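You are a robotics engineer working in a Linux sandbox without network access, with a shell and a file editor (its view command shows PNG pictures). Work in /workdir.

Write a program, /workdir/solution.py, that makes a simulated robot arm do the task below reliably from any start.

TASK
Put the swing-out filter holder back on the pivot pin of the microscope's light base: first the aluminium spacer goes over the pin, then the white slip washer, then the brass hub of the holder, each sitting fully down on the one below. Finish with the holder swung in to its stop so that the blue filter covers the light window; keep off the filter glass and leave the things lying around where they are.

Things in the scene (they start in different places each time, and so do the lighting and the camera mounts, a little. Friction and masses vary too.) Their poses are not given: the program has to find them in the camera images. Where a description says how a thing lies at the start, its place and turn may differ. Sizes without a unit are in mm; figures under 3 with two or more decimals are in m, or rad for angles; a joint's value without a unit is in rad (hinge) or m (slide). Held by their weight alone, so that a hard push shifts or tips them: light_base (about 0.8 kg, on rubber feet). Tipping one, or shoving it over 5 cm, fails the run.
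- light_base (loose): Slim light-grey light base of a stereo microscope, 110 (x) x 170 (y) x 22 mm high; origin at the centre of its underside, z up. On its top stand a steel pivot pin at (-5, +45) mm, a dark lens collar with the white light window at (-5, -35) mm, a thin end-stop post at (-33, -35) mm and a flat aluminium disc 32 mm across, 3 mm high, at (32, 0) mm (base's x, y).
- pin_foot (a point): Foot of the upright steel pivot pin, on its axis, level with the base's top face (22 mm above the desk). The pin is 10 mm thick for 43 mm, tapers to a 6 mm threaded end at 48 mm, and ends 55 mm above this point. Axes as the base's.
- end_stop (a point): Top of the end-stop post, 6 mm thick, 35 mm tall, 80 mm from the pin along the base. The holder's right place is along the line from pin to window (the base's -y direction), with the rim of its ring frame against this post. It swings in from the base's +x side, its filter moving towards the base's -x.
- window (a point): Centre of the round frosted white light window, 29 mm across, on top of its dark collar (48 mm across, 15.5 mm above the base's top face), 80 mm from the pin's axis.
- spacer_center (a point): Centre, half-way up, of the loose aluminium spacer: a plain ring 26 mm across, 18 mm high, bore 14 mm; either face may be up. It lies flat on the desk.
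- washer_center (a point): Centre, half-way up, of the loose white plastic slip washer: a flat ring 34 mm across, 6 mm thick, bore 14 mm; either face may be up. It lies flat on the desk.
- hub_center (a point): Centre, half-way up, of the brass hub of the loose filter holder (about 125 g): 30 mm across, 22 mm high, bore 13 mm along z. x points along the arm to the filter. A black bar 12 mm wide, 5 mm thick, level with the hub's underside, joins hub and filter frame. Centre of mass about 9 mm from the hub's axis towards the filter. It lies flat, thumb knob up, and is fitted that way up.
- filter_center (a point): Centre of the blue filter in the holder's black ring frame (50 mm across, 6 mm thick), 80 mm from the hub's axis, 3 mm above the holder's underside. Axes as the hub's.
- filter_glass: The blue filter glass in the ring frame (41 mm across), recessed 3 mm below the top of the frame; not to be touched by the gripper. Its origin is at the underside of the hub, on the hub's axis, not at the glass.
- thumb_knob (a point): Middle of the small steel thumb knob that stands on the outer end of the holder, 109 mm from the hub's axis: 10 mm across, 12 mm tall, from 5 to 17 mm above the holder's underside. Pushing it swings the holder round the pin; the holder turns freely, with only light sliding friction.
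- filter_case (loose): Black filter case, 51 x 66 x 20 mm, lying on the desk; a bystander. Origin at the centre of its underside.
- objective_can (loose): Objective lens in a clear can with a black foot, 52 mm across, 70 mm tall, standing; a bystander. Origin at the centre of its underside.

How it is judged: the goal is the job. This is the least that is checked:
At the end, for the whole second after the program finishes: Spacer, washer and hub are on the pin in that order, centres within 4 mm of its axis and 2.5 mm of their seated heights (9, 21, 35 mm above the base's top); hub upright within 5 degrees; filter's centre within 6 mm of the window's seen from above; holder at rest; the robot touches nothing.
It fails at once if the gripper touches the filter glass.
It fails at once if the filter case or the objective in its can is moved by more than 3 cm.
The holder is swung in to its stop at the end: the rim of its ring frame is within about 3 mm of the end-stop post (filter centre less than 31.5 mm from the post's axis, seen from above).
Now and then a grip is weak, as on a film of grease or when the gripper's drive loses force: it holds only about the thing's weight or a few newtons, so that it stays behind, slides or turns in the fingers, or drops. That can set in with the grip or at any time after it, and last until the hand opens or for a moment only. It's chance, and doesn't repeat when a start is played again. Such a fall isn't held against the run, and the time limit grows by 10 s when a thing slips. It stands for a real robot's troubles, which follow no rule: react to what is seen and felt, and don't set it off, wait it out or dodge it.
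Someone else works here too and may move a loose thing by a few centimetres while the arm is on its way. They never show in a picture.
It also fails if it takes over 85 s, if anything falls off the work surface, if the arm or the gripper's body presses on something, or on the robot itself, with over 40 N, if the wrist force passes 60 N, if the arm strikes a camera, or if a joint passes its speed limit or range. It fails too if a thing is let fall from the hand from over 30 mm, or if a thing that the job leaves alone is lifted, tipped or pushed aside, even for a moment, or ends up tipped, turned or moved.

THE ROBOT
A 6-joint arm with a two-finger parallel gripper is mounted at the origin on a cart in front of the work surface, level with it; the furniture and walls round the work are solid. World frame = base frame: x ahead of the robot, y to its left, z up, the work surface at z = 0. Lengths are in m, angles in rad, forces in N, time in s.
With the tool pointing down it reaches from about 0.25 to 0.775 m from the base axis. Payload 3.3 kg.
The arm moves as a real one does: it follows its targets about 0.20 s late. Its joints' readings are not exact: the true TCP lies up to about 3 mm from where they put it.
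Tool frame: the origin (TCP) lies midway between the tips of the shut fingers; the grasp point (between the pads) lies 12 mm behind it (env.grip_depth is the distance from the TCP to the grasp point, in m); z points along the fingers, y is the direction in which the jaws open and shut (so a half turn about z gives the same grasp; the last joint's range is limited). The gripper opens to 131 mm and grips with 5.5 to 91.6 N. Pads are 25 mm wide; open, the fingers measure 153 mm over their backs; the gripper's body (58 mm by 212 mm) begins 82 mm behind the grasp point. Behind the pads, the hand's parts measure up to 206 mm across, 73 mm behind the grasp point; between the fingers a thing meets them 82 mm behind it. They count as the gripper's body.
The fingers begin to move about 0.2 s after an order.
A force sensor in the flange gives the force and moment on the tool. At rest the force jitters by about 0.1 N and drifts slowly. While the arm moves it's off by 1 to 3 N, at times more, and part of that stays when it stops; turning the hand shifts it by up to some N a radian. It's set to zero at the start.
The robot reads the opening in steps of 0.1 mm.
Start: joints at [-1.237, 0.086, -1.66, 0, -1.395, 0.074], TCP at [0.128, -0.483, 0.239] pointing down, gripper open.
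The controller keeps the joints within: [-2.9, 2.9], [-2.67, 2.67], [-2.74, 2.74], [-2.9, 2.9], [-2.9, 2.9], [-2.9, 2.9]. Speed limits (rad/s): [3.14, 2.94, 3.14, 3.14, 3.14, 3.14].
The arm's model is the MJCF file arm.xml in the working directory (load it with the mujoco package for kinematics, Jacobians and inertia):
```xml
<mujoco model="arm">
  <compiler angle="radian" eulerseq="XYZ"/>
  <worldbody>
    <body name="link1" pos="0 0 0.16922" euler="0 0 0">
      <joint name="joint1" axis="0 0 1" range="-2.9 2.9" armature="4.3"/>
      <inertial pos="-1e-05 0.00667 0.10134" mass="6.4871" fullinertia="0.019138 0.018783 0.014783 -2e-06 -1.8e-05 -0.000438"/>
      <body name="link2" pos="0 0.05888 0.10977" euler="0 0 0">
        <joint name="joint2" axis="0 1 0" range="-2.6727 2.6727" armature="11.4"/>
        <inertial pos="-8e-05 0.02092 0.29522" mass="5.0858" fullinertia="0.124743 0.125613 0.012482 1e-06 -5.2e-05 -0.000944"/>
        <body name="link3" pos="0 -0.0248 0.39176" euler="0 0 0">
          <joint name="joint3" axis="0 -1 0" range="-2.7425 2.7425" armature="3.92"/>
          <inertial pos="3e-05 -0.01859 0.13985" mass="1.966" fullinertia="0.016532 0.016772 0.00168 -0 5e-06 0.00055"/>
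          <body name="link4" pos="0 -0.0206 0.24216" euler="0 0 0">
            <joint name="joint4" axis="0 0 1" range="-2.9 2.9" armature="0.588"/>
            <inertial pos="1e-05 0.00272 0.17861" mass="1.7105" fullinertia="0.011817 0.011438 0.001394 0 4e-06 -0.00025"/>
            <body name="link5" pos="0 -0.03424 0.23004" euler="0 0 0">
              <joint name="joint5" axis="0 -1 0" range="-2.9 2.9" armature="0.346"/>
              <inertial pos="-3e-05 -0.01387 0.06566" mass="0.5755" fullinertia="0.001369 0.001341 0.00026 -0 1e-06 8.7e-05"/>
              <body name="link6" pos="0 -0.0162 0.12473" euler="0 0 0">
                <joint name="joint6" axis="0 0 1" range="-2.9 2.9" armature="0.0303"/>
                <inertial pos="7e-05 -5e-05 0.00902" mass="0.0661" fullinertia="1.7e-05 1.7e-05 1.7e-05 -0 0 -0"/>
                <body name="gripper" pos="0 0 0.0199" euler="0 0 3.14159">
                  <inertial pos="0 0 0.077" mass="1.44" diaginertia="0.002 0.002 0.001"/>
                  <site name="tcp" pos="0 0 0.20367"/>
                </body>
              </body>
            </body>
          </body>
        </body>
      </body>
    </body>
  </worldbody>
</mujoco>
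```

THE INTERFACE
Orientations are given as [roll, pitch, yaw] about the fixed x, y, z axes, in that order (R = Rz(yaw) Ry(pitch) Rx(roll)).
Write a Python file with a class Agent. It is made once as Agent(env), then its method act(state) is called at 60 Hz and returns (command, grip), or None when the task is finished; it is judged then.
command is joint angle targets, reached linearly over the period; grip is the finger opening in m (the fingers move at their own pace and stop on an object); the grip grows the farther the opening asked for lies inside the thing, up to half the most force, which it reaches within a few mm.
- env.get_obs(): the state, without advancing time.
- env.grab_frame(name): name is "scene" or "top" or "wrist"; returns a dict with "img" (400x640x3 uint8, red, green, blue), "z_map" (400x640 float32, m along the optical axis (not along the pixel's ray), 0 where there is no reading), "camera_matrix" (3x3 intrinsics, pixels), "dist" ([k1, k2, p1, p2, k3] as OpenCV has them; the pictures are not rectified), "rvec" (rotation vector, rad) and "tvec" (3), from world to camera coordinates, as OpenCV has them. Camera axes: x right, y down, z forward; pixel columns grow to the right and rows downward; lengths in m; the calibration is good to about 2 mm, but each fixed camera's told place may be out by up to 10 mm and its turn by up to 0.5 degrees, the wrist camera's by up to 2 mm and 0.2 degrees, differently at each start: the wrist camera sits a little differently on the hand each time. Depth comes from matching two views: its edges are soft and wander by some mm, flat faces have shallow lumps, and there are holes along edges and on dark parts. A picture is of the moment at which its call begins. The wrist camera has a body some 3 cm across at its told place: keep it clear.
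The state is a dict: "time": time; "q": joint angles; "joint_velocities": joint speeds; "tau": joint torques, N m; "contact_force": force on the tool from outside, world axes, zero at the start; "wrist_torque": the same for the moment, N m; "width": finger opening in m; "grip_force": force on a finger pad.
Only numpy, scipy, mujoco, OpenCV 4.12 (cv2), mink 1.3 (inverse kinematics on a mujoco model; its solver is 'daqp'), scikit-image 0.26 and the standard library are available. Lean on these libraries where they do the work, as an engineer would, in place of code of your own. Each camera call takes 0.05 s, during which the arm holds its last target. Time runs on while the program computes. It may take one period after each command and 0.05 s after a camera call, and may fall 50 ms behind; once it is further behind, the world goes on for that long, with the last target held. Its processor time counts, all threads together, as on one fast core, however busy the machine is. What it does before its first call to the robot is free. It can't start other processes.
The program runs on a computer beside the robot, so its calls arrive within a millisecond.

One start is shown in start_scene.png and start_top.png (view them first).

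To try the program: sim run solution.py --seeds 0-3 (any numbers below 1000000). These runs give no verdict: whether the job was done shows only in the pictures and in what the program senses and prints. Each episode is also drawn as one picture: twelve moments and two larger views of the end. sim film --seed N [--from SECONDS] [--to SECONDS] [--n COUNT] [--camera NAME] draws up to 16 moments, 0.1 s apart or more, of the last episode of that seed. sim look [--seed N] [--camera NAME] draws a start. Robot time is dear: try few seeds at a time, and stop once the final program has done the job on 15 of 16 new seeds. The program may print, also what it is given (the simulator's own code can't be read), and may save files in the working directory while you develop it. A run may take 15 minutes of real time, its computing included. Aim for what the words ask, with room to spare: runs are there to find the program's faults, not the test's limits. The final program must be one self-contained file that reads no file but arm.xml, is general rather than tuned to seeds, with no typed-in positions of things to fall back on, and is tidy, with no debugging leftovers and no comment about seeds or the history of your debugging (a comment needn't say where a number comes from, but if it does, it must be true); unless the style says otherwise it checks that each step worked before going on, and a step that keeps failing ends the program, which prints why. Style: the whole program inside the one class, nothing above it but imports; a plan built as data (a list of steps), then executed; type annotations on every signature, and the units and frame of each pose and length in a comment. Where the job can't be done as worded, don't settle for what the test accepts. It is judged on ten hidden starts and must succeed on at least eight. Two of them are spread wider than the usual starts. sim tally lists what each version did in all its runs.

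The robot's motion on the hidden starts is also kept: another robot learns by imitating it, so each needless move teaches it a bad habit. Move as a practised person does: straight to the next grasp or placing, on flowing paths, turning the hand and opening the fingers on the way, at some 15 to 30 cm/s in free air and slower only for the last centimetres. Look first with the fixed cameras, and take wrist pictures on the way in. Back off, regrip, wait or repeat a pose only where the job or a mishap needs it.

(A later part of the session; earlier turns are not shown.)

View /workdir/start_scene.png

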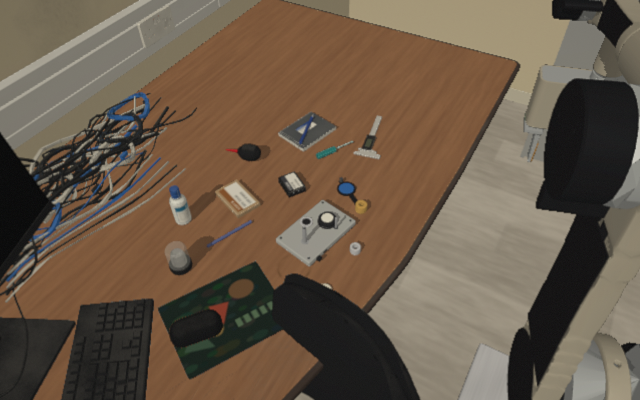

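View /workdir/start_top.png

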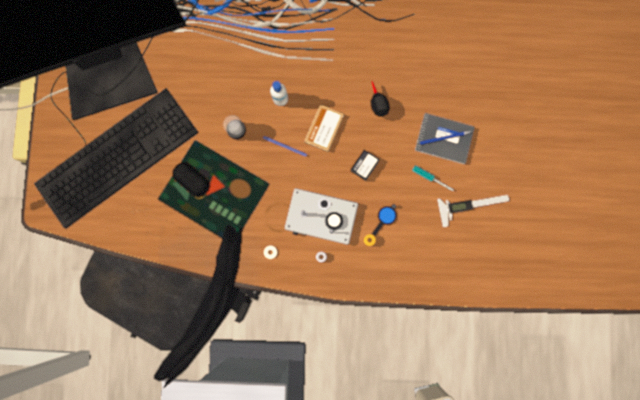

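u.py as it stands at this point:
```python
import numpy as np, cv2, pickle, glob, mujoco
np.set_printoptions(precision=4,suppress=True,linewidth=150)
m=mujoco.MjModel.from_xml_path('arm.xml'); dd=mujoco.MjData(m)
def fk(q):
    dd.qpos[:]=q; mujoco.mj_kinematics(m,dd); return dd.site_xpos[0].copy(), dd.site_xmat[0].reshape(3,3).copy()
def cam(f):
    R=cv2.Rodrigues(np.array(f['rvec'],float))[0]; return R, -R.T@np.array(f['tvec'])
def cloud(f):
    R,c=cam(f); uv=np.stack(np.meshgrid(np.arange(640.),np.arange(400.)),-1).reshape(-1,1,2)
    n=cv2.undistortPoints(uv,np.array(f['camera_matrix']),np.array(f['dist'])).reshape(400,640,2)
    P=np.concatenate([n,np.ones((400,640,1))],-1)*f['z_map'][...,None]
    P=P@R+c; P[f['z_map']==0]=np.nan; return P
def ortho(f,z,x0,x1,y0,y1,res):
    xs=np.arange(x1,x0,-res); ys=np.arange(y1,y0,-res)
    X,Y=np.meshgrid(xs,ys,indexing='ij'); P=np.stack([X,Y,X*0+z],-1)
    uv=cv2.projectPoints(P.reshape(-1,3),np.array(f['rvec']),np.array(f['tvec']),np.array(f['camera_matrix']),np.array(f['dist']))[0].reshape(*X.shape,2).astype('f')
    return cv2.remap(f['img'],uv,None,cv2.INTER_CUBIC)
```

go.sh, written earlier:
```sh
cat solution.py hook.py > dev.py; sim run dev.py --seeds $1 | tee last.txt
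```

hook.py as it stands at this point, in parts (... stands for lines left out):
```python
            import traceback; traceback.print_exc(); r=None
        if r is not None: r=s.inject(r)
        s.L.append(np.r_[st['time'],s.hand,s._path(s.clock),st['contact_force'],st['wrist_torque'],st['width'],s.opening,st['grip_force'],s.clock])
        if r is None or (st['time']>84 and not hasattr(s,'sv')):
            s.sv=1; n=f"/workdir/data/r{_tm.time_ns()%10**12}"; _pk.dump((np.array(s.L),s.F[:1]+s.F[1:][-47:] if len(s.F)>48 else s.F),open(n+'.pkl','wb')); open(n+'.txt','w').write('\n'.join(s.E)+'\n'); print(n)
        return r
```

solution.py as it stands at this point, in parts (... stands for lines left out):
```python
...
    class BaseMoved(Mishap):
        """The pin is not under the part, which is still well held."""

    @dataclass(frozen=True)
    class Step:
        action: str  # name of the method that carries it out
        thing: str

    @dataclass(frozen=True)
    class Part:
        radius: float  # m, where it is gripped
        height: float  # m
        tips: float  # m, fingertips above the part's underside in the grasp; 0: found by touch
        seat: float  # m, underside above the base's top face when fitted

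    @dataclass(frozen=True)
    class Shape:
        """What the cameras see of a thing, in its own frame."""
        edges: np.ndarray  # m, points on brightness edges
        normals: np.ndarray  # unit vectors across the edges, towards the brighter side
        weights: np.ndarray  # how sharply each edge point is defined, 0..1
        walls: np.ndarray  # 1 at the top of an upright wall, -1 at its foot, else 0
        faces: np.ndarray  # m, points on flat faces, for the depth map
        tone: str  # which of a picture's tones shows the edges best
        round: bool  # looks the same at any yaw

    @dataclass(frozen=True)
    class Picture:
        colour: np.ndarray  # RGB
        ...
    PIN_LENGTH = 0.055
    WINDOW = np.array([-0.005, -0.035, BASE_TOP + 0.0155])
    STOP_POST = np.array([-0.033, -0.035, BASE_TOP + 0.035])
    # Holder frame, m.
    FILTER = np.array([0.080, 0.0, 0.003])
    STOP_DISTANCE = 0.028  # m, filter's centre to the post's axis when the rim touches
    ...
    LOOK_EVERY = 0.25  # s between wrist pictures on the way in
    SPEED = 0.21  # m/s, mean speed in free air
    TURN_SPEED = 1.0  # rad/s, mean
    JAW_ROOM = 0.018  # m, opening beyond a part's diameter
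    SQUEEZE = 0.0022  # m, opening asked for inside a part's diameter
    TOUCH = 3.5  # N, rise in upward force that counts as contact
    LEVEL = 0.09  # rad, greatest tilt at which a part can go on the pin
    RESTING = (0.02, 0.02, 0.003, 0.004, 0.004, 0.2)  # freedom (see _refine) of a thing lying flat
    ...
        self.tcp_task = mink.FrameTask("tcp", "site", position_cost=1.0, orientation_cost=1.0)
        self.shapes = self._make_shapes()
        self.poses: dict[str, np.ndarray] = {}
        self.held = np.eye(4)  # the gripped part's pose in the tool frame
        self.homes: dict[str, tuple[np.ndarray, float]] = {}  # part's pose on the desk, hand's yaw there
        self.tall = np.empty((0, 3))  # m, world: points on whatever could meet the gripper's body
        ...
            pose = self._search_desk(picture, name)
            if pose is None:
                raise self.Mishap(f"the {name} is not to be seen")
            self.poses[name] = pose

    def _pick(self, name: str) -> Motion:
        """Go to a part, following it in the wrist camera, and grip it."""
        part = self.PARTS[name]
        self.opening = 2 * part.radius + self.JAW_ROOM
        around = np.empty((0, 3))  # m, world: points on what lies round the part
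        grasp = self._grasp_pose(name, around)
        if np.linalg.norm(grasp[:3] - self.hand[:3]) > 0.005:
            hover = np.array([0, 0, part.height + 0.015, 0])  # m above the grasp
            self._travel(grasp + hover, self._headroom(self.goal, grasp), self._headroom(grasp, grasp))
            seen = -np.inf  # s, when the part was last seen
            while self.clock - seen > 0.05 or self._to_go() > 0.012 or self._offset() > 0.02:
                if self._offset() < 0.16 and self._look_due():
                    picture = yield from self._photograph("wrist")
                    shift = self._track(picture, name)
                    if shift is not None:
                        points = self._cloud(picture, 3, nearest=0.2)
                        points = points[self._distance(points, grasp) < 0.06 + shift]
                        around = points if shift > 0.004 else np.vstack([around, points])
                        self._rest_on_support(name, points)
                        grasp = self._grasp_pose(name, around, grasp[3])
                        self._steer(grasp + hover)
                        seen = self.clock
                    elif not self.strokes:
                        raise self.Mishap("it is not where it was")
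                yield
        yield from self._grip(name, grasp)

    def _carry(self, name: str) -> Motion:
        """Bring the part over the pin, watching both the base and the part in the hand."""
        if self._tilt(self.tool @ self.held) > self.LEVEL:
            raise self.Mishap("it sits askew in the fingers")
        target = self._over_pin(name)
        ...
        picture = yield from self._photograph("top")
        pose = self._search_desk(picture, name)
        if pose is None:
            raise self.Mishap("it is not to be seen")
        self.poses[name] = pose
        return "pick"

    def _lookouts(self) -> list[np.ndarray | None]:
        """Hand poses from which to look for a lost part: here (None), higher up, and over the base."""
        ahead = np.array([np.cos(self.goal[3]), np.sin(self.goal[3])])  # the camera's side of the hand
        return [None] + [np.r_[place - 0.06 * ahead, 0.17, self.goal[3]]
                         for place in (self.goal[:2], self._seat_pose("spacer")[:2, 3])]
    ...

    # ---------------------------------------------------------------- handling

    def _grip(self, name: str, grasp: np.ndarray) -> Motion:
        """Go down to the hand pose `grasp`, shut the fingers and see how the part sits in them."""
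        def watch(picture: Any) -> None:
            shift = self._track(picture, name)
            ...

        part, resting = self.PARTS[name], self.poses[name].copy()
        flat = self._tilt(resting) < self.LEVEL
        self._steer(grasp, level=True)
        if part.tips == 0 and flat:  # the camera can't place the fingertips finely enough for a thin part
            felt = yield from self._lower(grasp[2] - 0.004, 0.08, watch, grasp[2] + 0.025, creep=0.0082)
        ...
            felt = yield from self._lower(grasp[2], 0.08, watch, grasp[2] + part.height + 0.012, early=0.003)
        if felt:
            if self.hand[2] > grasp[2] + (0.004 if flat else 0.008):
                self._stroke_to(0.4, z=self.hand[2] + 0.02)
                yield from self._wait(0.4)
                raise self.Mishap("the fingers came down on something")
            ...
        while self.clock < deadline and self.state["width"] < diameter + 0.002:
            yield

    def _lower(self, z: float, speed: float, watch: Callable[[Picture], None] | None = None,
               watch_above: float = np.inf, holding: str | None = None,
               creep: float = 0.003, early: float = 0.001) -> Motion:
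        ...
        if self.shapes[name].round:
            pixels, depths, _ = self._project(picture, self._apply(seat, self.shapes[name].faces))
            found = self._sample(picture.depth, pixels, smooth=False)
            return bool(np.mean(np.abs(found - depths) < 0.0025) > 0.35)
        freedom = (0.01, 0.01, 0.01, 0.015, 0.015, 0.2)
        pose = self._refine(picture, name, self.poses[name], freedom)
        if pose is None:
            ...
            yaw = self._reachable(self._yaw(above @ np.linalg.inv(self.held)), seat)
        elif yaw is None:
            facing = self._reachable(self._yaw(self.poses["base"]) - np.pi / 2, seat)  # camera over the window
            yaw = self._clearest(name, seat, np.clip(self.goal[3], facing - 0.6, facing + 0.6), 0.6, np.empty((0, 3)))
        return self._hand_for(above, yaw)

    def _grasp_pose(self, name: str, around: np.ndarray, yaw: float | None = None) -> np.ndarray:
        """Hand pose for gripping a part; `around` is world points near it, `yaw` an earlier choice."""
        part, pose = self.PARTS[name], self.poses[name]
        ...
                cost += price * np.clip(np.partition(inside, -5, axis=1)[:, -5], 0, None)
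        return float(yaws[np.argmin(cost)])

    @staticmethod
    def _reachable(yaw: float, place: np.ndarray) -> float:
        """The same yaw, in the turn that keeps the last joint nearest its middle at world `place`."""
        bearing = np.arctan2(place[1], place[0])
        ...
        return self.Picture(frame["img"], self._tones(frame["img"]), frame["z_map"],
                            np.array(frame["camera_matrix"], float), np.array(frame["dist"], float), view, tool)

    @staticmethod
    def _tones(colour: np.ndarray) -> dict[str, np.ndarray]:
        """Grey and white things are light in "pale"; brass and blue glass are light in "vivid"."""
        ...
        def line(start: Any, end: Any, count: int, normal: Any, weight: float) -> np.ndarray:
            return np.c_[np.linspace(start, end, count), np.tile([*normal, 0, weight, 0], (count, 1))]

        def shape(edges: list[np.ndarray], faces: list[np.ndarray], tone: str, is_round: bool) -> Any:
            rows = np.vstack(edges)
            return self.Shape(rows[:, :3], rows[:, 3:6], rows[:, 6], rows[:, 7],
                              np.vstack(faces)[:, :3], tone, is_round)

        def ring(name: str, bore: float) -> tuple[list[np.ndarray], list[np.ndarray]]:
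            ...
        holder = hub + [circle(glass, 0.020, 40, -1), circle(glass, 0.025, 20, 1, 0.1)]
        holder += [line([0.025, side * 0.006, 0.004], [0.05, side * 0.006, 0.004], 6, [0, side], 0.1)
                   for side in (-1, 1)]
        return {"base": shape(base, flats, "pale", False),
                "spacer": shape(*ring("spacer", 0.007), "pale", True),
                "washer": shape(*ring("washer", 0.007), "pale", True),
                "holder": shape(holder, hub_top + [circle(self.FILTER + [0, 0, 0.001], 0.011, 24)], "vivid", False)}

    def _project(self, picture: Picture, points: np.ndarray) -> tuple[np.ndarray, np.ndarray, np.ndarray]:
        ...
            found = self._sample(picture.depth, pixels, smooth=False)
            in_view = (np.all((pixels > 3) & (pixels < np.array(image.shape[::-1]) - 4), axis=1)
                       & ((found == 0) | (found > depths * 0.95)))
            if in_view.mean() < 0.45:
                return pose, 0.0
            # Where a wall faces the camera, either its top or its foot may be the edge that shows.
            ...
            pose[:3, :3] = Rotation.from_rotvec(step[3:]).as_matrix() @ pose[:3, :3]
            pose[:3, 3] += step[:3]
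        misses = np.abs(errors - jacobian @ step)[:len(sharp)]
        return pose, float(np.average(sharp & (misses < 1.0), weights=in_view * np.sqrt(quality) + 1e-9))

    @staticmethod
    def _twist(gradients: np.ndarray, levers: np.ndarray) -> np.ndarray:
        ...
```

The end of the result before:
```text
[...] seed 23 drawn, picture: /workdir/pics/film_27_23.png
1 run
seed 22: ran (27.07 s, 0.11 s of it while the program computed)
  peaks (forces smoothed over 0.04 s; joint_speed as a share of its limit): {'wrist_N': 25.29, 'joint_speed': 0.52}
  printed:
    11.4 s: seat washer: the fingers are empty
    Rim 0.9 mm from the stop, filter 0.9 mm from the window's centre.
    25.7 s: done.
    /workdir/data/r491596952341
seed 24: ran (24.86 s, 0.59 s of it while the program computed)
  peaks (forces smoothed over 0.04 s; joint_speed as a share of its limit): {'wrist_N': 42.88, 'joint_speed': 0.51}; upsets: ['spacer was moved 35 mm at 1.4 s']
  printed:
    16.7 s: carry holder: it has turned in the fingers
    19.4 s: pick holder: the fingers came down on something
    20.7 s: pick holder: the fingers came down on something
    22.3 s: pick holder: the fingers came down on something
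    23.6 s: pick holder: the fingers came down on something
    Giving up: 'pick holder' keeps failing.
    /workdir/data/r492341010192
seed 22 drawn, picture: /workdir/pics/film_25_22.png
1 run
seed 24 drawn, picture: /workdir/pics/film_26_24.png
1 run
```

```bash
cd /workdir; sim film --seed 23 --from 1.6 --to 3.44 --n 12 --camera wrist; sed -n '/INJECT/,$p' data/r492341010192.txt | head -40 | cut -c1-130; sed -n '/INJECT/,/== carry/p' data/r491596952341.txt | cut -c1-130;python3 -c "
from u import *
for fn in ('r491596952341',):
  L,F=pickle.load(open('data/'+fn+'.pkl','rb')); k=np.argmax(L[:,11]>9)
  for r in L[k-6:k+45:3]: print(r[0].round(2),(r[[3,7,15]]*1000).round(2),r[[9,11,17]].round(1))"; ls pics | grep part
```

View /workdir/pics/film_26_24.png

View /workdir/pics/part_2_23.png

```text
picture: /workdir/pics/part_2_23.png
16.29 INJECT
16.34    f29 holder 0.79 [ 501.6 -279.    84.8] [ -0.7  -0.4 -81.5] | tool [-0.1 -0.   5.1] 
16.34    f29 base 0.95 [ 568.5 -226.1   -1.6] [0.3 0.2 0.5] | tool [-42.9 -73.8  91.5] ('| pin', array([ 563.4, -181.5,   75.6]))
16.68 !! it has turned in the fingers
16.68 == recover holder [  544.3  -214.1    95.8 -1384.5] w 0.032865 0.0
16.68 == set_down holder [  544.3  -214.1    95.8 -1384.5] w 0.032865 0.0
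17.07    f31 base 0.96 [ 568.8 -226.5   -1.9] [0.1 0.  0.4] | tool [42.2  1.3 97.7] ('| pin', array([ 563.6, -181.6,   75.1]))
17.07    f31 holder 0.45 [ 561.4 -189.3   44.4] [  -0.4    0.2 -156.4] | tool [ 4.3  1.  51.4] 
17.07    f31 holder 0.49 [ 561.3 -189.3   44.6] [  0.3   0.5 -57.9] | tool [ 4.2  1.  51.2] 
17.07    f31 holder 0.47 [ 561.4 -189.4   44.3] [  -0.     0.  -106.4] | tool [ 4.3  1.  51.5] 
17.07   fitted False 0.0
17.07    f31 holder 0.66 [ 572.9 -216.5   23.1] [-7.3  1.  37.3] | tool [33.2 -4.7 72.7] 
17.07    f31 holder 0.67 [ 572.9 -216.4   23. ] [-7.4  1.  37.3] | tool [33.1 -4.8 72.9] 
17.07    f31 holder 0.38 [ 572.5 -215.9   23.1] [-5.3  0.3 41.2] | tool [32.5 -4.5 72.7] 
17.07 == pick holder [  561.4  -184.9    95.8 -1366.1] w 0.0357 0.0
17.52    f32 holder 0.73 [ 569.  -213.2   20.8] [ 0.5 -6.8 31. ] | tool [30.4 -0.1 75. ] 
17.85    f33 holder 0.84 [ 568.8 -213.4   20.5] [-0.5 -8.5 31. ] | tool [29.3  6.3 75.3] 
18.18    f34 holder 0.92 [ 568.4 -212.6   20.5] [ 1.3 -7.3 31. ] | tool [21.7 14.5 74.4] 
18.52    f35 holder 0.83 [ 566.9 -210.4   19.2] [ 6.  -6.9 29.8] | tool [ 8.7 15.6 74.6] 
18.85    f36 holder 0.79 [ 566.9 -209.9   16.9] [  5.4 -13.3  28.9] | tool [ 1.1 11.  66.6] 
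18.92 == grip holder [ 565.8 -200.7   78.9  195.6] w 0.047985 0.0
19.03   lower 20.6 True [ 567.2 -202.7   71.2  278.2] [ 565.2 -208.6   71.2  372.8]
19.45 !! the fingers came down on something
19.45 !! the fingers came down on something
19.45 == recover holder [ 565.  -206.1   80.1  372.1] w 0.047985 0.0
19.47    f37 base 0.96 [ 567.7 -225.8   -1.8] [0.3 0.1 0.7] | tool [-4.6 19.2 83.3] ('| pin', array([ 562.3, -181.2,   75.4]))
19.47    f37 holder 0.5 [ 568.5 -181.8   43.1] [  0.6   0.7 -61.6] | tool [ 12.1 -21.6  38.5] 
19.47    f37 holder 0.47 [ 568.4 -181.9   43.1] [  0.2   0.5 -57.4] | tool [ 12.  -21.6  38.4] 
19.47    f37 holder 0.7 [ 566.9 -180.    39.9] [ -1.4   4.8 -96.5] | tool [ 11.3 -23.9  41.7] 
19.47   fitted False 0.02
19.47    f37 holder 0.86 [ 565.8 -212.9   19.9] [ 0.7 -2.2 31.9] | tool [-1.6  6.5 61.6] 
19.47    f37 holder 0.9 [ 565.8 -213.4   19.7] [-0.  -1.5 32.6] | tool [-1.9  6.9 61.8] 
19.47    f37 holder 0.86 [ 565.6 -213.5   19.8] [ 0.1 -1.  30.7] | tool [-2.1  6.9 61.7] 
19.47 == pick holder [ 565.2 -206.4   81.5  372.3] w 0.047985 0.0
19.91    f38 holder 0.85 [ 565.4 -213.6   19.9] [-0.  -0.1 32.8] | tool [-1.6  4.1 70.3] 
20.24    f39 holder 0.81 [ 565.1 -213.7   19.8] [-0.  -0.1 32.5] | tool [-3.7 -2.4 53.3] 
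20.31 == grip holder [ 568.3 -214.2   70.6  676.4] w 0.047985 0.1
20.31   lower 24.3 True [ 568.3 -214.2   70.6  676.4] [ 565.7 -213.7   70.6  807.9]
20.73 !! the fingers came down on something
20.73 !! the fingers came down on something
10.93 INJECT
11.01    f18 washer 0.72 [ 516.6 -208.8   88. ] [-0.4 -0.5 -0.2] | tool [0.2 1.4 0.5] 
11.01    f18 base 0.95 [ 587.6 -230.4   -1.9] [-0.   0.2  5.4] | tool [ 27.8 -66.8  91. ] ('| pin', array([ 578.7, -186. ,   75.1]
11.31 == seat washer [  568.1  -192.6    89.5 -1477.3] w 0.036855 0.0
11.32    f19 base 0.97 [ 587.8 -230.6   -1.9] [0.1 0.1 5.5] | tool [ 39.8 -14.2  91.5] ('| pin', array([ 578.7, -186.4,   75.2]))
11.44 !! the fingers are empty
11.44 == recover washer [  575.9  -189.3    89.  -1476.6] w 0.03234 0.0
11.71    f20 base 0.99 [ 587.8 -230.7   -1.7] [0.  0.1 5.5] | tool [44.7 -4.4 89.1] ('| pin', array([ 578.6, -186.5,   75.4]))
11.71   fitted False 0.0
11.71    f20 washer 0.67 [ 551.2 -205.1   20.3] [-2.7 -1.3  0. ] | tool [15.8 29.6 67. ] 
11.71    f20 washer 0.44 [ 618.2 -228.6   17.4] [11.3  3.9  1.6] | tool [ 45.5 -34.9  70. ] 
11.71    f20 washer 0.39 [ 621.5 -229.4   16.9] [-6.7  4.3 10.5] | tool [ 46.6 -38.1  70.5] 
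11.71    f20 washer 0.86 [ 550.3 -201.4    8.8] [ 3.8 -0.5  2.1] | tool [12.  30.1 78.6] 
12.53    f21 base 0.99 [ 587.8 -230.7   -1.3] [-0.2  0.1  5.5] | tool [103.7  -2.9 164.7] ('| pin', array([ 578.7, -186.1,   75.5]
12.53   fitted False 0.0
12.53    f21 washer 0.51 [ 584.2 -265.7   29.6] [ 0.9 -0.7  0.1] | tool [138.2   4.1 133.8] 
12.53    f21 washer 0.31 [ 624.4 -227.2   17.3] [-2.9 -4.6 -0.6] | tool [103.8 -39.7 146.1] 
12.53    f21 washer 0.7 [ 551.7 -202.8   19.9] [ 3.7 -4.7  0.2] | tool [ 72.4  30.3 143.5] 
12.53 == pick washer [  574.6  -127.8   163.4 -1473.5] w 0.051975 0.0
12.84    f22 washer 0.49 [ 550.5 -204.2   19.5] [-0.  -0.   0.2] | tool [ 72.1  28.8 148.3] 
12.84    f22 washer 0.44 [ 584.7 -264.4   29.2] [-0.  -0.   0.2] | tool [135.    0.  138.5] 
12.84    f22 washer 0.53 [ 550.5 -204.3   19.6] [ 0.  -0.   0.2] | tool [ 72.1  28.9 148.2] 
13.16    f23 washer 0.63 [ 550.8 -204.6   19.9] [-0.   0.   0.2] | tool [ 26.7  10.4 124.2] 
13.47    f24 washer 0.56 [ 550.7 -204.6   20. ] [-0.1  0.   0.2] | tool [ 3.4  2.5 75.8] 
13.47    f24 washer 0.36 [ 584.1 -266.3   29.4] [ 0.  -0.   0.2] | tool [ 61.9 -36.2  66.4] 
13.47    f24 washer 0.56 [ 550.7 -204.6   20. ] [-0.1  0.   0.2] | tool [ 3.4  2.5 75.8] 
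13.79    f25 washer 0.64 [ 551.1 -204.2   20.2] [0.  0.  0.2] | tool [ 0.9  0.8 35.3] 
13.86 == grip washer [  551.8  -203.9    49.9 -1869.9] w 0.051975 0.0
14.99   lower 16.4 True [  552.4  -204.8    20.3 -1955.9] [  552.3  -204.7    20.3 -1955.5]
15.38    f26 washer 0.66 [ 550.8 -204.    20.4] [0.  0.  0.2] | tool [-0.2  1.5 -0.1] 
15.38 == carry washer [  552.1  -204.8    20.3 -1955.8] w 0.03318 20.9
9.57 [-0.62 -2.78 51.98] [0.5 0.6 0. ]
9.62 [-1.14 -3.22 51.98] [-0.   0.6  0. ]
9.68 [-1.58 -0.58 51.98] [-1.  10.9  5.3]
9.72 [-1.65  2.42 51.98] [-0.4 21.2 10.3]
9.78 [-1.66  2.42 51.98] [-0.2 21.2 10.3]
9.82 [-1.65 -0.94 51.98] [-0.5 21.3 10.2]
9.88 [-1.65 -0.98 51.98] [-0.4 21.1 10.2]
9.93 [-1.65 -0.98 47.04] [-1.3 11.3  5.2]
9.98 [-1.64 -0.98 38.33] [-1.3 10.8  5.1]
10.02 [-1.64 -0.98 34.12] [-0.2 10.1  5.5]
10.12 [-1.64 -0.44 32.66] [-0.4 10.2 31.6]
10.18 [-1.64  2.33 32.55] [-0.2 10.1 32.7]
10.22 [-1.64  7.34 32.55] [-0.3 10.2 32.9]
10.28 [-1.63 14.3  32.55] [-0.2  7.7 32.4]
10.32 [-1.08 22.84 32.55] [ 1.2  0.5 30.1]
10.38 [ 0.9  42.78 32.55] [ 0.3 -1.6 30.3]
10.48 [11.98 53.1  32.55] [-2.1 -1.1 30.4]
part_0_8.png
part_1_21.png
part_2_23.png
```

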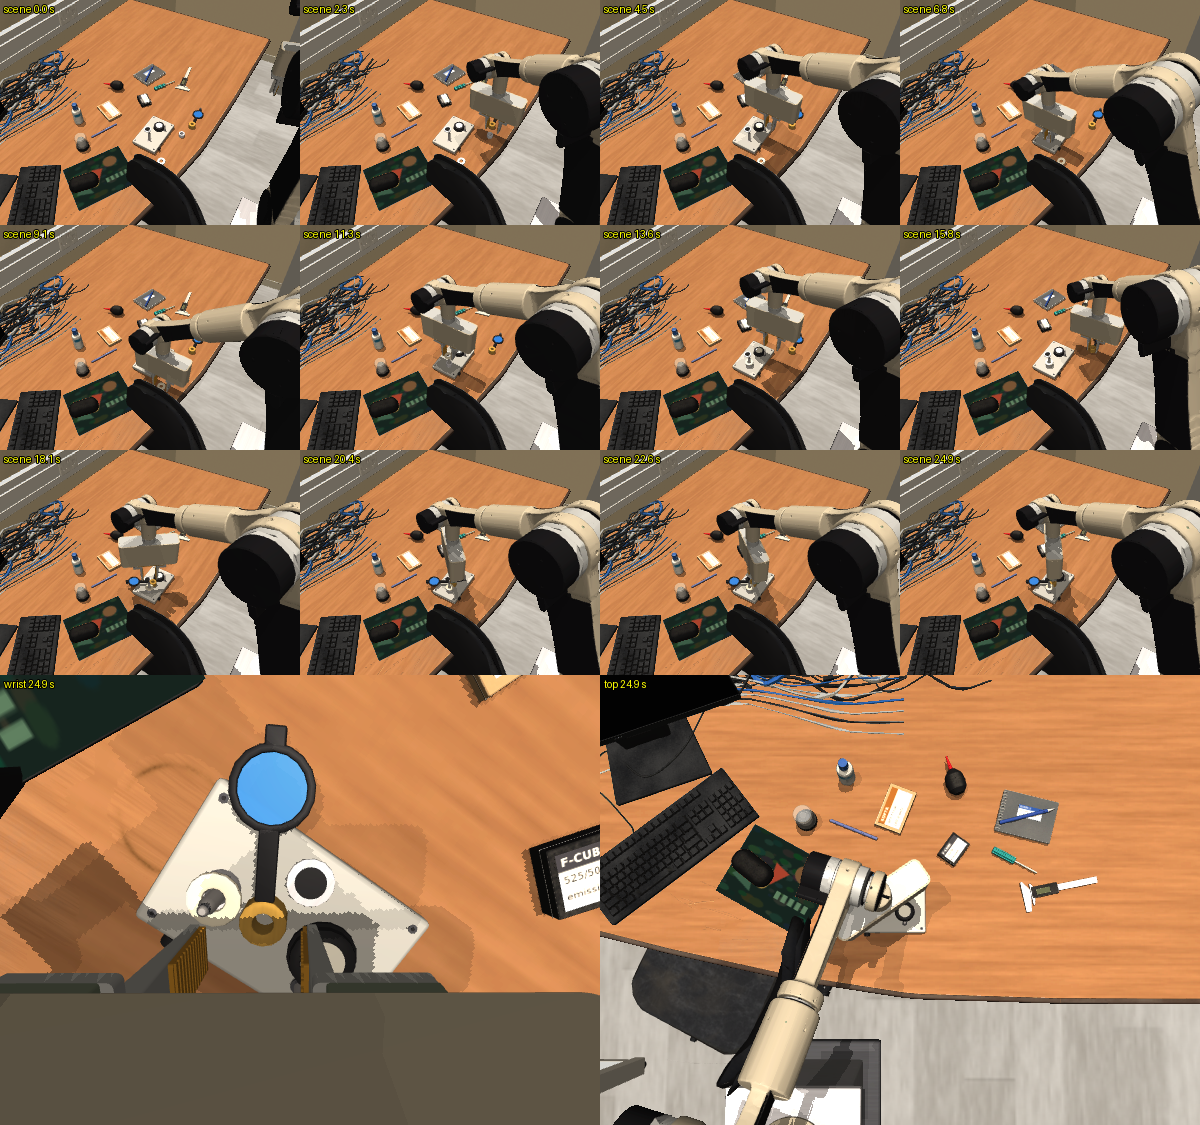

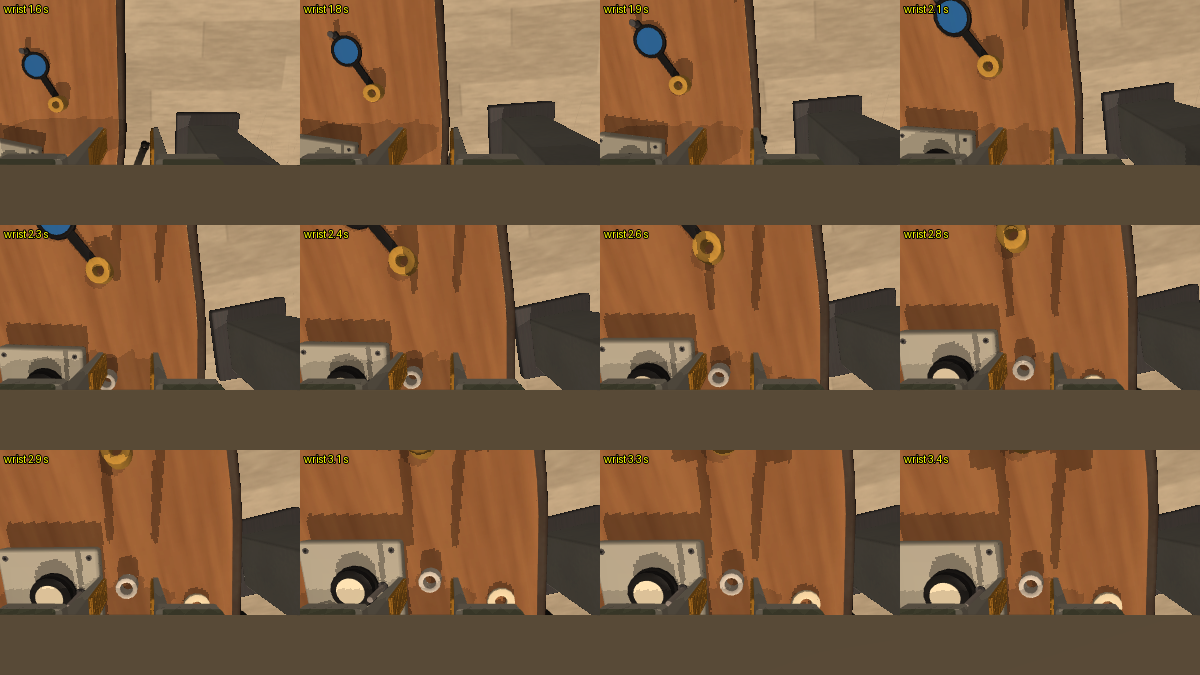

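```bash
cd /workdir; python3 - <<'E'
s=open('solution.py').read()
def rep(a,b):
    global s
    assert s.count(a)==1,(s.count(a),a); s=s.replace(a,b)
def between(a,b,new):
    global s
    i=s.index(a); j=s.index(b,i); s=s[:i]+new+s[j:]
rep('''    @dataclass(frozen=True)
    class Shape:''','''    @dataclass(frozen=True)
    class Grasp:
        hand: np.ndarray  # hand pose
        opening: float  # m, on the way down
        hover: float  # m, world height down to which the hand may still turn and shift
        tight: bool  # a finger may graze something on the way down

        def above(self) -> np.ndarray:
            return np.r_[self.hand[:2], self.hover, self.hand[3]]

    @dataclass(frozen=True)
    class Shape:''')
rep("        round: bool  # looks the same at any yaw\n","        round: bool  # looks the same at any yaw\n        in_view: float  # share of the edges that must be in view\n")
rep('''    # Holder frame, m.''','''    BASE_JUTS = np.array([[x, y, BASE_TOP] for x in (-0.055, 0.055) for y in (-0.085, 0.085)]  # corners
                         + [[-0.066, y, 0.016] for y in (0.044, 0.052, 0.060)])  # knob on its side
    # Holder frame, m.'''.replace("[x, y, BASE_TOP]","[x, y, 0.022]"))
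rep("    JAW_ROOM = 0.018  # m, opening beyond a part's diameter\n","    JAW_ROOM = 0.018  # m, opening beyond a part's diameter\n    TIGHT_ROOM = 0.009  # m, the same in a tight spot\n")
rep("        self.held = np.eye(4) ","        self.rough: set[str] = set()  # things placed by the top camera alone\n        self.held = np.eye(4) ")
rep('''            self.poses[name] = pose

    def _pick''','''            self.poses[name] = pose
        self.rough = set(self.poses)

    def _pick''')
between("    def _pick(","    def _carry(",'''    def _pick(self, name: str) -> Motion:
        """Go to a part, following it and its neighbours in the wrist camera, and grip it."""
        around = np.empty((0, 3))  # m, world: depth points round the part
        grasp = self._plan_grasp(name, around)
        self.opening = grasp.opening
        if np.linalg.norm(grasp.hand[:3] - self.hand[:3]) > 0.005:
            self._travel(grasp.above(), self._headroom(self.goal, grasp.hand), self._headroom(grasp.hand, grasp.hand))
            seen = -np.inf  # s, when the part was last seen
            while self.clock - seen > 0.05 or self._to_go() > 0.012 or self._offset() > 0.02:
                if self._offset() < 0.2 and self._look_due():
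                    picture = yield from self._photograph("wrist")
                    shift = self._track(picture, name)
                    for other in self.poses:
                        if other in self.rough - {name} and self._distance(self._solid(other), grasp.hand).min() < 0.08:
                            self._track(picture, other)
                    if shift is not None:
                        points = self._cloud(picture, 3, nearest=0.2)
                        points = points[self._distance(points, self.poses[name][:3, 3]) < 0.06]
                        around = points if shift > 0.004 else np.vstack([around, points])
                        self._rest_on_support(name, points)
                        seen = self.clock
                    elif not self.strokes:
                        raise self.Mishap("it is not where it was")
                    grasp = self._plan_grasp(name, around, grasp.hand[3])
                    self.opening = grasp.opening
                    self._steer(grasp.above())
                yield
        yield from self._grip(name, grasp)

''')
rep('''    def _grip(self, name: str, grasp: np.ndarray) -> Motion:
        """Go down to the hand pose `grasp`, shut''','''    def _grip(self, name: str, grasp: Grasp) -> Motion:
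        """Go down to the grasp, shut''')
between("        self._steer(grasp, level=True)","                self._stroke_to(0.4",'''        z, speed = grasp.hand[2], 0.015 if grasp.tight else 0.08
        self._steer(grasp.hand, level=True)
        if part.tips == 0 and flat:  # the camera can't place the fingertips finely enough for a thin part
            felt = yield from self._lower(z - 0.004, speed, watch, z + 0.025, creep=0.0082)
        else:
            felt = yield from self._lower(z, speed, watch, z + part.height + 0.012, early=0.003)
        if felt:
            if self.hand[2] > z + (0.004 if flat else 0.008):
''')
rep('''            yaw = self._clearest(name, seat, np.clip(self.goal[3], facing - 0.6, facing + 0.6), 0.6, np.empty((0, 3)))
''','''            yaws, cost = self._rate_yaws(seat, np.clip(self.goal[3], facing - 0.6, facing + 0.6), 0.6)
            yaw = yaws[np.argmin(cost)]
''')
between("    def _grasp_pose(","    @staticmethod\n    def _reachable",'''    def _solid(self, name: str) -> np.ndarray:
        """World points that outline a thing."""
        points = self._apply(self.poses[name], self.shapes[name].edges)
        if name == "base":
            points = np.vstack([points, self._uprights(), self._apply(self.poses[name], self.BASE_JUTS)])
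        return points

    def _plan_grasp(self, name: str, around: np.ndarray, earlier: float | None = None) -> Grasp:
        """Choose yaw and opening for a part; `around` is depth points (world), `earlier` the last yaw chosen."""
        part, pose = self.PARTS[name], self.poses[name]
        place = self._apply(pose, np.array([0, 0, part.height / 2])) + [0, 0, part.tips - part.height / 2]
        facing = self._yaw(self.poses["base"]) - np.pi / 2  # camera on the window's side, as at the pin
        if not self.shapes[name].round:  # jaws across the bar
            best, span, earlier = self._yaw(pose), 0.35, None
        elif self._tilt(pose) > self.LEVEL:  # jaws on the level diameter
            slope = np.arctan2(pose[1, 2], pose[0, 2])
            best, span = facing + (slope - facing + np.pi / 2) % np.pi - np.pi / 2, 0.2
        else:
            best, span = facing, 1.8
        yaws, cost = self._rate_yaws(place, best, span, earlier)

        # The fingers hide some of what lies round the part, so the things' known outlines count too.
        known = np.vstack([self._solid(other) for other in self.poses if other != name])
        known = known[(self._distance(known, place) > 0.008) & (self._distance(known, place) < 0.048)]
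        blur = 0.004 + 0.4 * part.height  # m by which the depth map widens the part itself
        around = around[self._distance(around, place) > part.radius + blur]
        low = np.vstack([np.repeat(known, 5, axis=0), around])
        low = low[low[:, 2] > place[2] - part.tips + 0.004]
        rooms = np.array([self.JAW_ROOM, self.TIGHT_ROOM])
        # Half sizes of the fingers' footprint along tool x and y, with 4 mm to spare.
        overlaps = np.array([self._overlap(low, place, yaws, 0.0165, part.radius + room / 2 + 0.014) for room in rooms])
        total = cost + 400 * overlaps + [[0.0], [0.6]]
        row, column = np.unravel_index(np.argmin(total), total.shape)
        yaw = yaws[column]
        # Where the last part lay between the jaws shows how far the camera is out in that direction.
        hand = np.r_[place - self.held[1, 3] * np.array([np.sin(yaw), -np.cos(yaw), 0]), yaw]
        hover = max(place[2] + part.height + 0.015, known[:, 2].max(initial=0.0) + 0.008)
        return self.Grasp(hand, 2 * part.radius + rooms[row], hover, bool(overlaps[row, column] > 0.002))

    def _rate_yaws(self, place: np.ndarray, best: float, span: float,
                   earlier: float | None = None) -> tuple[np.ndarray, np.ndarray]:
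        """Yaws within `span` of `best`, and a cost for each that keeps the gripper's body clear at world `place`."""
        best = self._reachable(best, place)
        yaws = best + np.linspace(-span, span, 37)
        if earlier is not None:
            yaws = np.r_[yaws, earlier]
        cost = np.abs(yaws - best) - 0.3 * (yaws == earlier)
        cost[np.abs(yaws - np.arctan2(place[1], place[0])) > 2.8] = np.inf  # last joint's range
        tall = self.tall[(self.tall[:, 2] > place[2] + 0.07) & (self._distance(self.tall, place) < 0.16)]
        for margin, price in ((0.035, 60), (0.010, 2000)):  # m round the body, cost per m of overlap
            cost += price * self._overlap(tall, place, yaws, 0.029 + margin, 0.106 + margin)
        return yaws, cost

    @staticmethod
    def _overlap(points: np.ndarray, place: np.ndarray, yaws: np.ndarray, half_x: float, half_y: float) -> np.ndarray:
        """How deep, in m, world points reach into a rectangle at `place`, for each yaw; four strays don't count."""
        if len(points) < 5:
            return np.zeros(len(yaws))
        flat = (points[:, 0] - place[0] + 1j * (points[:, 1] - place[1])) * np.exp(-1j * yaws[:, None])
        inside = np.minimum(half_x - np.abs(flat.real), half_y - np.abs(flat.imag))
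        return np.clip(np.partition(inside, -5, axis=1)[:, -5], 0, None)

''')
rep("tone: str, is_round: bool) -> Any:","tone: str, is_round: bool, in_view: float) -> Any:")
rep("tone, is_round)","tone, is_round, in_view)")
rep('"pale", False)','"pale", False, 0.3)'); s=s.replace('"pale", True)','"pale", True, 0.5)'); rep('"vivid", False)','"vivid", False, 0.7)')
rep("in_view.mean() < 0.45","in_view.mean() < shape.in_view")
rep('''        return pose, float(np.average(sharp & (misses < 1.0), weights=in_view * np.sqrt(quality) + 1e-9))
''','''        match = float(np.average(sharp & (misses < 1.0), weights=in_view * np.sqrt(quality) + 1e-9))
        if shape.round and np.mean(np.abs(found - depths) < 0.002) > 0.6:  # a ring in the depth map makes up for faint edges
            pixel, depth, _ = self._project(picture, points.mean(axis=0, keepdims=True))
            match += 0.2 * bool(self._sample(picture.depth, pixel, smooth=False)[0] > depth[0] + 0.0025)
        return pose, match
''')
rep('''        self.poses[name] = pose
        return float(self._distance(''','''        self.poses[name] = pose
        if name == "base" and name in self.rough:  # the top camera is out by the same for all things
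            for other in self.rough - {name}:
                self.poses[other][:2, 3] += pose[:2, 3] - known[:2, 3]
            self.tall[:, :2] += pose[:2, 3] - known[:2, 3]
        self.rough.discard(name)
        return float(self._distance(''')
rep('''            return bool(np.mean(np.abs(found - depths) < 0.0025) > 0.35)
''','''            fitted = bool(np.mean(np.abs(found - depths) < 0.0025) > 0.35)
            if fitted:
                self.poses[name] = seat
            return fitted
''')
rep('raise self.Mishap("it is not to be seen")','raise self.Mishap("it is not to be seen lying the right way up")')
open('solution.py','w').write(s)
h=open('hook.py').read()
h=h.replace("    def _lower(s","""    def _plan_grasp(s,*a):
        g=_Base._plan_grasp(s,*a); s.ev('  grasp',(g.hand*1000).round(0),round(g.opening,4),round(g.hover,3),g.tight); return g
    def _lower(s""")
h=h.replace("if r is None or (","if r is None or (np.linalg.norm(st['contact_force'])>40 and not hasattr(s,'sv')) or (")
open('hook.py','w').write(h)
E
bash go.sh 23,24,20; for f in $(grep -o '/workdir/data/r[0-9]*' last.txt); do sed -n '/== pick/,/== carry/p' $f.txt | head -26 | cut -c1-110; echo; done
```

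```text
seed 23: ran (27.32 s, 0.08 s of it while the program computed)
  peaks (forces smoothed over 0.04 s; joint_speed as a share of its limit): {'wrist_N': 24.11, 'joint_speed': 0.4}; upsets: ['spacer was moved 27 mm at 1.5 s']
  printed:
    12.1 s: carry washer: the grip is giving way
    Rim 1.1 mm from the stop, filter 1.1 mm from the window's centre.
    26.0 s: done.
    /workdir/data/r712227091495
seed 24: ran (21.69 s, 0.12 s of it while the program computed)
  peaks (forces smoothed over 0.04 s; joint_speed as a share of its limit): {'wrist_N': 23.18, 'joint_speed': 0.26}; upsets: ['spacer was moved 35 mm at 1.4 s']
  printed:
    Rim 0.9 mm from the stop, filter 0.9 mm from the window's centre.
    20.3 s: done.
    /workdir/data/r695838682552
seed 20: ran (23.66 s, 0.19 s of it while the program computed)
  peaks (forces smoothed over 0.04 s; joint_speed as a share of its limit): {'wrist_N': 18.92, 'joint_speed': 0.35}; upsets: ['spacer was moved 26 mm at 1.5 s']
  printed:
    Rim 1.2 mm from the stop, filter 1.2 mm from the window's centre.
    22.3 s: done.
    /workdir/data/r693660576966
seed 20 drawn, picture: /workdir/pics/film_30_20.png
seed 23 drawn, picture: /workdir/pics/film_30_23.png
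seed 24 drawn, picture: /workdir/pics/film_30_24.png
3 run
0.02 == pick spacer [  128.4  -483.    238.1 -1311. ] w 0.131145 0.0
0.02   grasp [  488.  -242.     4. -1811.] 0.044 0.037 False
1.58   grasp [  488.  -242.     4. -1811.] 0.044 0.037 False
1.92    f2 spacer 0.38 [ 531.2 -258.3    3.4] [-0. -0.  0.] | tool [ -56.2 -122.2  119.4] 
1.92    f2 spacer 0.37 [ 547.  -261.     4.4] [0.  0.1 0. ] | tool [ -55.4 -138.3  118.5] 
1.92   grasp [  488.  -242.     4. -1811.] 0.044 0.037 False
2.25   grasp [  488.  -242.     4. -1811.] 0.044 0.037 False
2.58    f4 spacer 1.16 [ 505.  -217.5   -0.4] [-0.1  0.  -0. ] | tool [-29.9 -14.6  43.2] 
2.58    f4 base 0.48 [ 584.4 -203.7   -0.5] [-0.1 -0.3 -5.8] | tool [-61.7 -88.5  43.3] ('| pin', array([ 583.
2.58    f4 base 0.41 [ 597.4 -202.     0.6] [ -0.   -0.  -15.5] | tool [ -66.5 -100.8   42.2] ('| pin', array(
2.58   grasp [  505.  -217.     4. -1811.] 0.035 0.037 False
2.92    f5 spacer 1.15 [ 505.1 -217.3   -0.7] [-0.  0. -0.] | tool [-22.3  -8.7  38.5] 
2.92    f5 base 0.85 [ 595.4 -199.6   -0.5] [  0.1   0.  -13.4] | tool [-61.1 -92.1  38.5] ('| pin', array([ 6
2.92    f5 base 0.89 [ 595.4 -199.6   -0.5] [  0.1   0.  -13.4] | tool [-61.1 -92.1  38.4] ('| pin', array([ 6
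2.92    f5 base 0.44 [ 584.1 -204.    -0.5] [ 0.  -0.1 -5.5] | tool [-54.2 -82.2  38.4] ('| pin', array([ 583.
2.92   grasp [ 505. -217.    4. -704.] 0.044 0.037 False
3.25    f6 spacer 1.16 [ 505.  -217.5   -0.4] [-0.  0. -0.] | tool [-1.7  0.4 37.6] 
3.25    f6 washer 0.97 [ 430.1 -169.6    0.2] [-0. -0.  0.] | tool [-31.6  84.2  36.8] 
3.25   grasp [ 505. -217.    4. -704.] 0.044 0.037 False
3.58    f7 spacer 1.18 [ 504.9 -217.6   -0.6] [-0.1  0.  -0. ] | tool [-0.3  1.2 37.9] 
3.58   grasp [ 505. -218.    4. -704.] 0.044 0.037 False
3.92    f8 spacer 1.19 [ 504.5 -217.9   -0.5] [-0.  0. -0.] | tool [-0.3  1.5 37.7] 
3.92   grasp [ 505. -218.    4. -704.] 0.044 0.037 False
4.25    f9 spacer 1.16 [ 504.3 -218.4   -0.6] [-0.  0. -0.] | tool [-0.4  1.8 37.8] 
4.25   grasp [ 504. -218.    4. -704.] 0.044 0.037 False
4.32 == grip spacer [  506.   -217.9    37.3 -1055.1] w 0.043995 0.0

0.02 == pick spacer [  128.4  -483.    238.1 -1311. ] w 0.131145 0.0
0.02   grasp [  460.  -277.     4. -1564.] 0.044 0.037 False
1.44    f1 spacer 1.19 [ 436.1 -301.5   -3.3] [-0.  0. -0.] | tool [ -61.7 -149.   180.7] 
1.44    f1 holder 0.95 [ 452.1 -355.2   -2.8] [  0.   -0.1 -84. ] | tool [  -6.4 -157.8  180.6] 
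1.44   grasp [  436.  -301.     2. -1564.] 0.044 0.035 False
1.77    f2 spacer 0.56 [ 452.3 -356.     2. ] [ 0. -0. -0.] | tool [ 24.6 -80.8 120.3] 
1.77    f2 base 0.94 [ 569.  -225.3   -2.1] [0.1 0.  0.4] | tool [ -96.8 -207.1  124.4] ('| pin', array([ 563.
1.77   grasp [  436.  -301.     2. -1564.] 0.044 0.035 False
2.11    f3 spacer 1.16 [ 435.1 -303.2   -2.2] [-0. -0.  0.] | tool [-11.4 -28.1  70.5] 
2.11   grasp [  435.  -303.     2. -1564.] 0.044 0.035 False
2.21 == grip spacer [  418.   -309.7    57.  -1549.6] w 0.043995 0.0
2.44    f4 spacer 1.13 [ 434.9 -303.3   -2.4] [-0.  0.  0.] | tool [-0.2 -2.3 41.1] 
3.02   lower 1.9 False [  435.2  -303.3     4.8 -1563.9] [  435.1  -303.2     1.9 -1563.6]
3.44    f5 spacer 1.03 [ 435.7 -303.6   -2.1] [-0.  0.  0.] | tool [ 0.3 -0.5  4.3] 
3.44 == carry spacer [  435.2  -303.3     2.2 -1563.7] w 0.024675000000000002 30.4
6.99 == pick washer [  563.   -181.7    24.5 -1563.7] w 0.042525 0.0
6.99   grasp [  475.  -128.     0. -1464.] 0.052 0.029 False
7.33   grasp [  475.  -128.     0. -1464.] 0.052 0.029 False
7.66    f13 washer 1.17 [ 474.8 -131.1   -2. ] [-0. -0.  0.] | tool [-40.4  68.7  89.4] 
7.66   grasp [  474.  -131.    -2. -1364.] 0.052 0.029 False
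7.99    f14 washer 1.19 [ 474.5 -131.    -2.2] [-0.1  0.   0. ] | tool [-9.3 15.7 59.9] 
7.99   grasp [  474.  -131.    -2. -1364.] 0.052 0.029 False
8.06 == grip washer [  484.2  -135.     50.4 -1425.2] w 0.051975 0.0
8.31    f15 washer 1.17 [ 474.6 -130.9   -2.4] [-0.  0.  0.] | tool [-1.7  3.  35.9] 
9.26   lower -5.9 True [  474.2  -131.1    -1.6 -1364.2] [  474.   -131.1    -1.6 -1364.2]
9.64    f16 washer 1.14 [ 473.7 -131.2   -1.9] [-0.  0.  0.] | tool [ 0.  -0.5  0.3] 

0.02 == pick spacer [  128.4  -483.    238.1 -1311. ] w 0.131145 0.0
0.02   grasp [  397.  -212.     4. -1556.] 0.044 0.037 False
1.48    f1 spacer 0.55 [ 468.5 -250.6  -11.3] [ 0. -0. -0.] | tool [ -71.1 -218.5  184.6] 
1.48    f1 spacer 0.6 [ 468.  -249.4  -11.6] [0. 0. 0.] | tool [ -72.3 -218.1  184.8] 
1.48    f1 spacer 0.55 [ 468.2 -249.7  -11.5] [ 0. -0. -0.] | tool [ -71.9 -218.2  184.8] 
1.48    f1 washer 1.07 [ 464.8 -252.7    0.6] [0. 0. 0.] | tool [ -69.5 -214.4  172.6] 
1.48    f1 washer 1.07 [ 464.7 -252.7    0.7] [0. 0. 0.] | tool [ -69.4 -214.4  172.6] 
1.48    f1 washer 1.07 [ 464.7 -252.7    0.7] [0. 0. 0.] | tool [ -69.4 -214.4  172.6] 
1.48   grasp [  397.  -212.     4. -1556.] 0.044 0.037 False
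1.81    f2 spacer 0.6 [ 468.5 -251.5  -12. ] [ 0.  0. -0.] | tool [ -24.  -143.3  133.4] 
1.81   grasp [  397.  -212.     4. -1556.] 0.044 0.037 False
2.14    f3 spacer 0.38 [ 452.5 -259.2   19. ] [ 0.  -0.1 -0. ] | tool [ 25.5 -75.9  53.3] 
2.14    f3 spacer 0.84 [ 377.4 -184.3   -0.5] [ 0.  0. -0.] | tool [-52.2  -3.5  72.2] 
2.14   grasp [  377.  -184.     4. -1556.] 0.044 0.037 False
2.48    f4 spacer 1.05 [ 377.3 -184.9    0. ] [-0.  0. -0.] | tool [-24.6  14.5  42.4] 
2.48   grasp [  377.  -185.     4. -1556.] 0.044 0.037 False
2.56 == grip spacer [  387.4  -201.5    37.8 -1555.4] w 0.043995 0.0
2.81    f5 spacer 0.97 [ 377.1 -184.8   -0.1] [-0.1  0.  -0. ] | tool [-2.4  1.9 35.9] 
3.36   lower 4.1 False [  376.9  -184.8     7.  -1556.5] [  377.3  -184.9     4.1 -1556.2]
3.74    f6 spacer 1.01 [ 376.1 -185.1    0.1] [-0.1  0.  -0. ] | tool [0.2 1.3 4.4] 
3.74 == carry spacer [  377.4  -184.9     4.5 -1556.3] w 0.025305 39.1
7.54 == pick washer [  612.8  -165.8    25.9 -1556.2] w 0.04263 0.0
7.54   grasp [  466.  -253.     1. -1555.] 0.052 0.022 False
7.88    f13 washer 1.09 [ 466.3 -254.3   -0.8] [ 0.1 -0.1 -0. ] | tool [ 86.9 145.   52.3] 
7.88   grasp [  468.  -254.     0. -1555.] 0.052 0.021 False
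8.21    f14 washer 1.14 [ 466.4 -254.1   -0.4] [ 0.  -0.1 -0. ] | tool [ 75.3 133.2  93.4]
```

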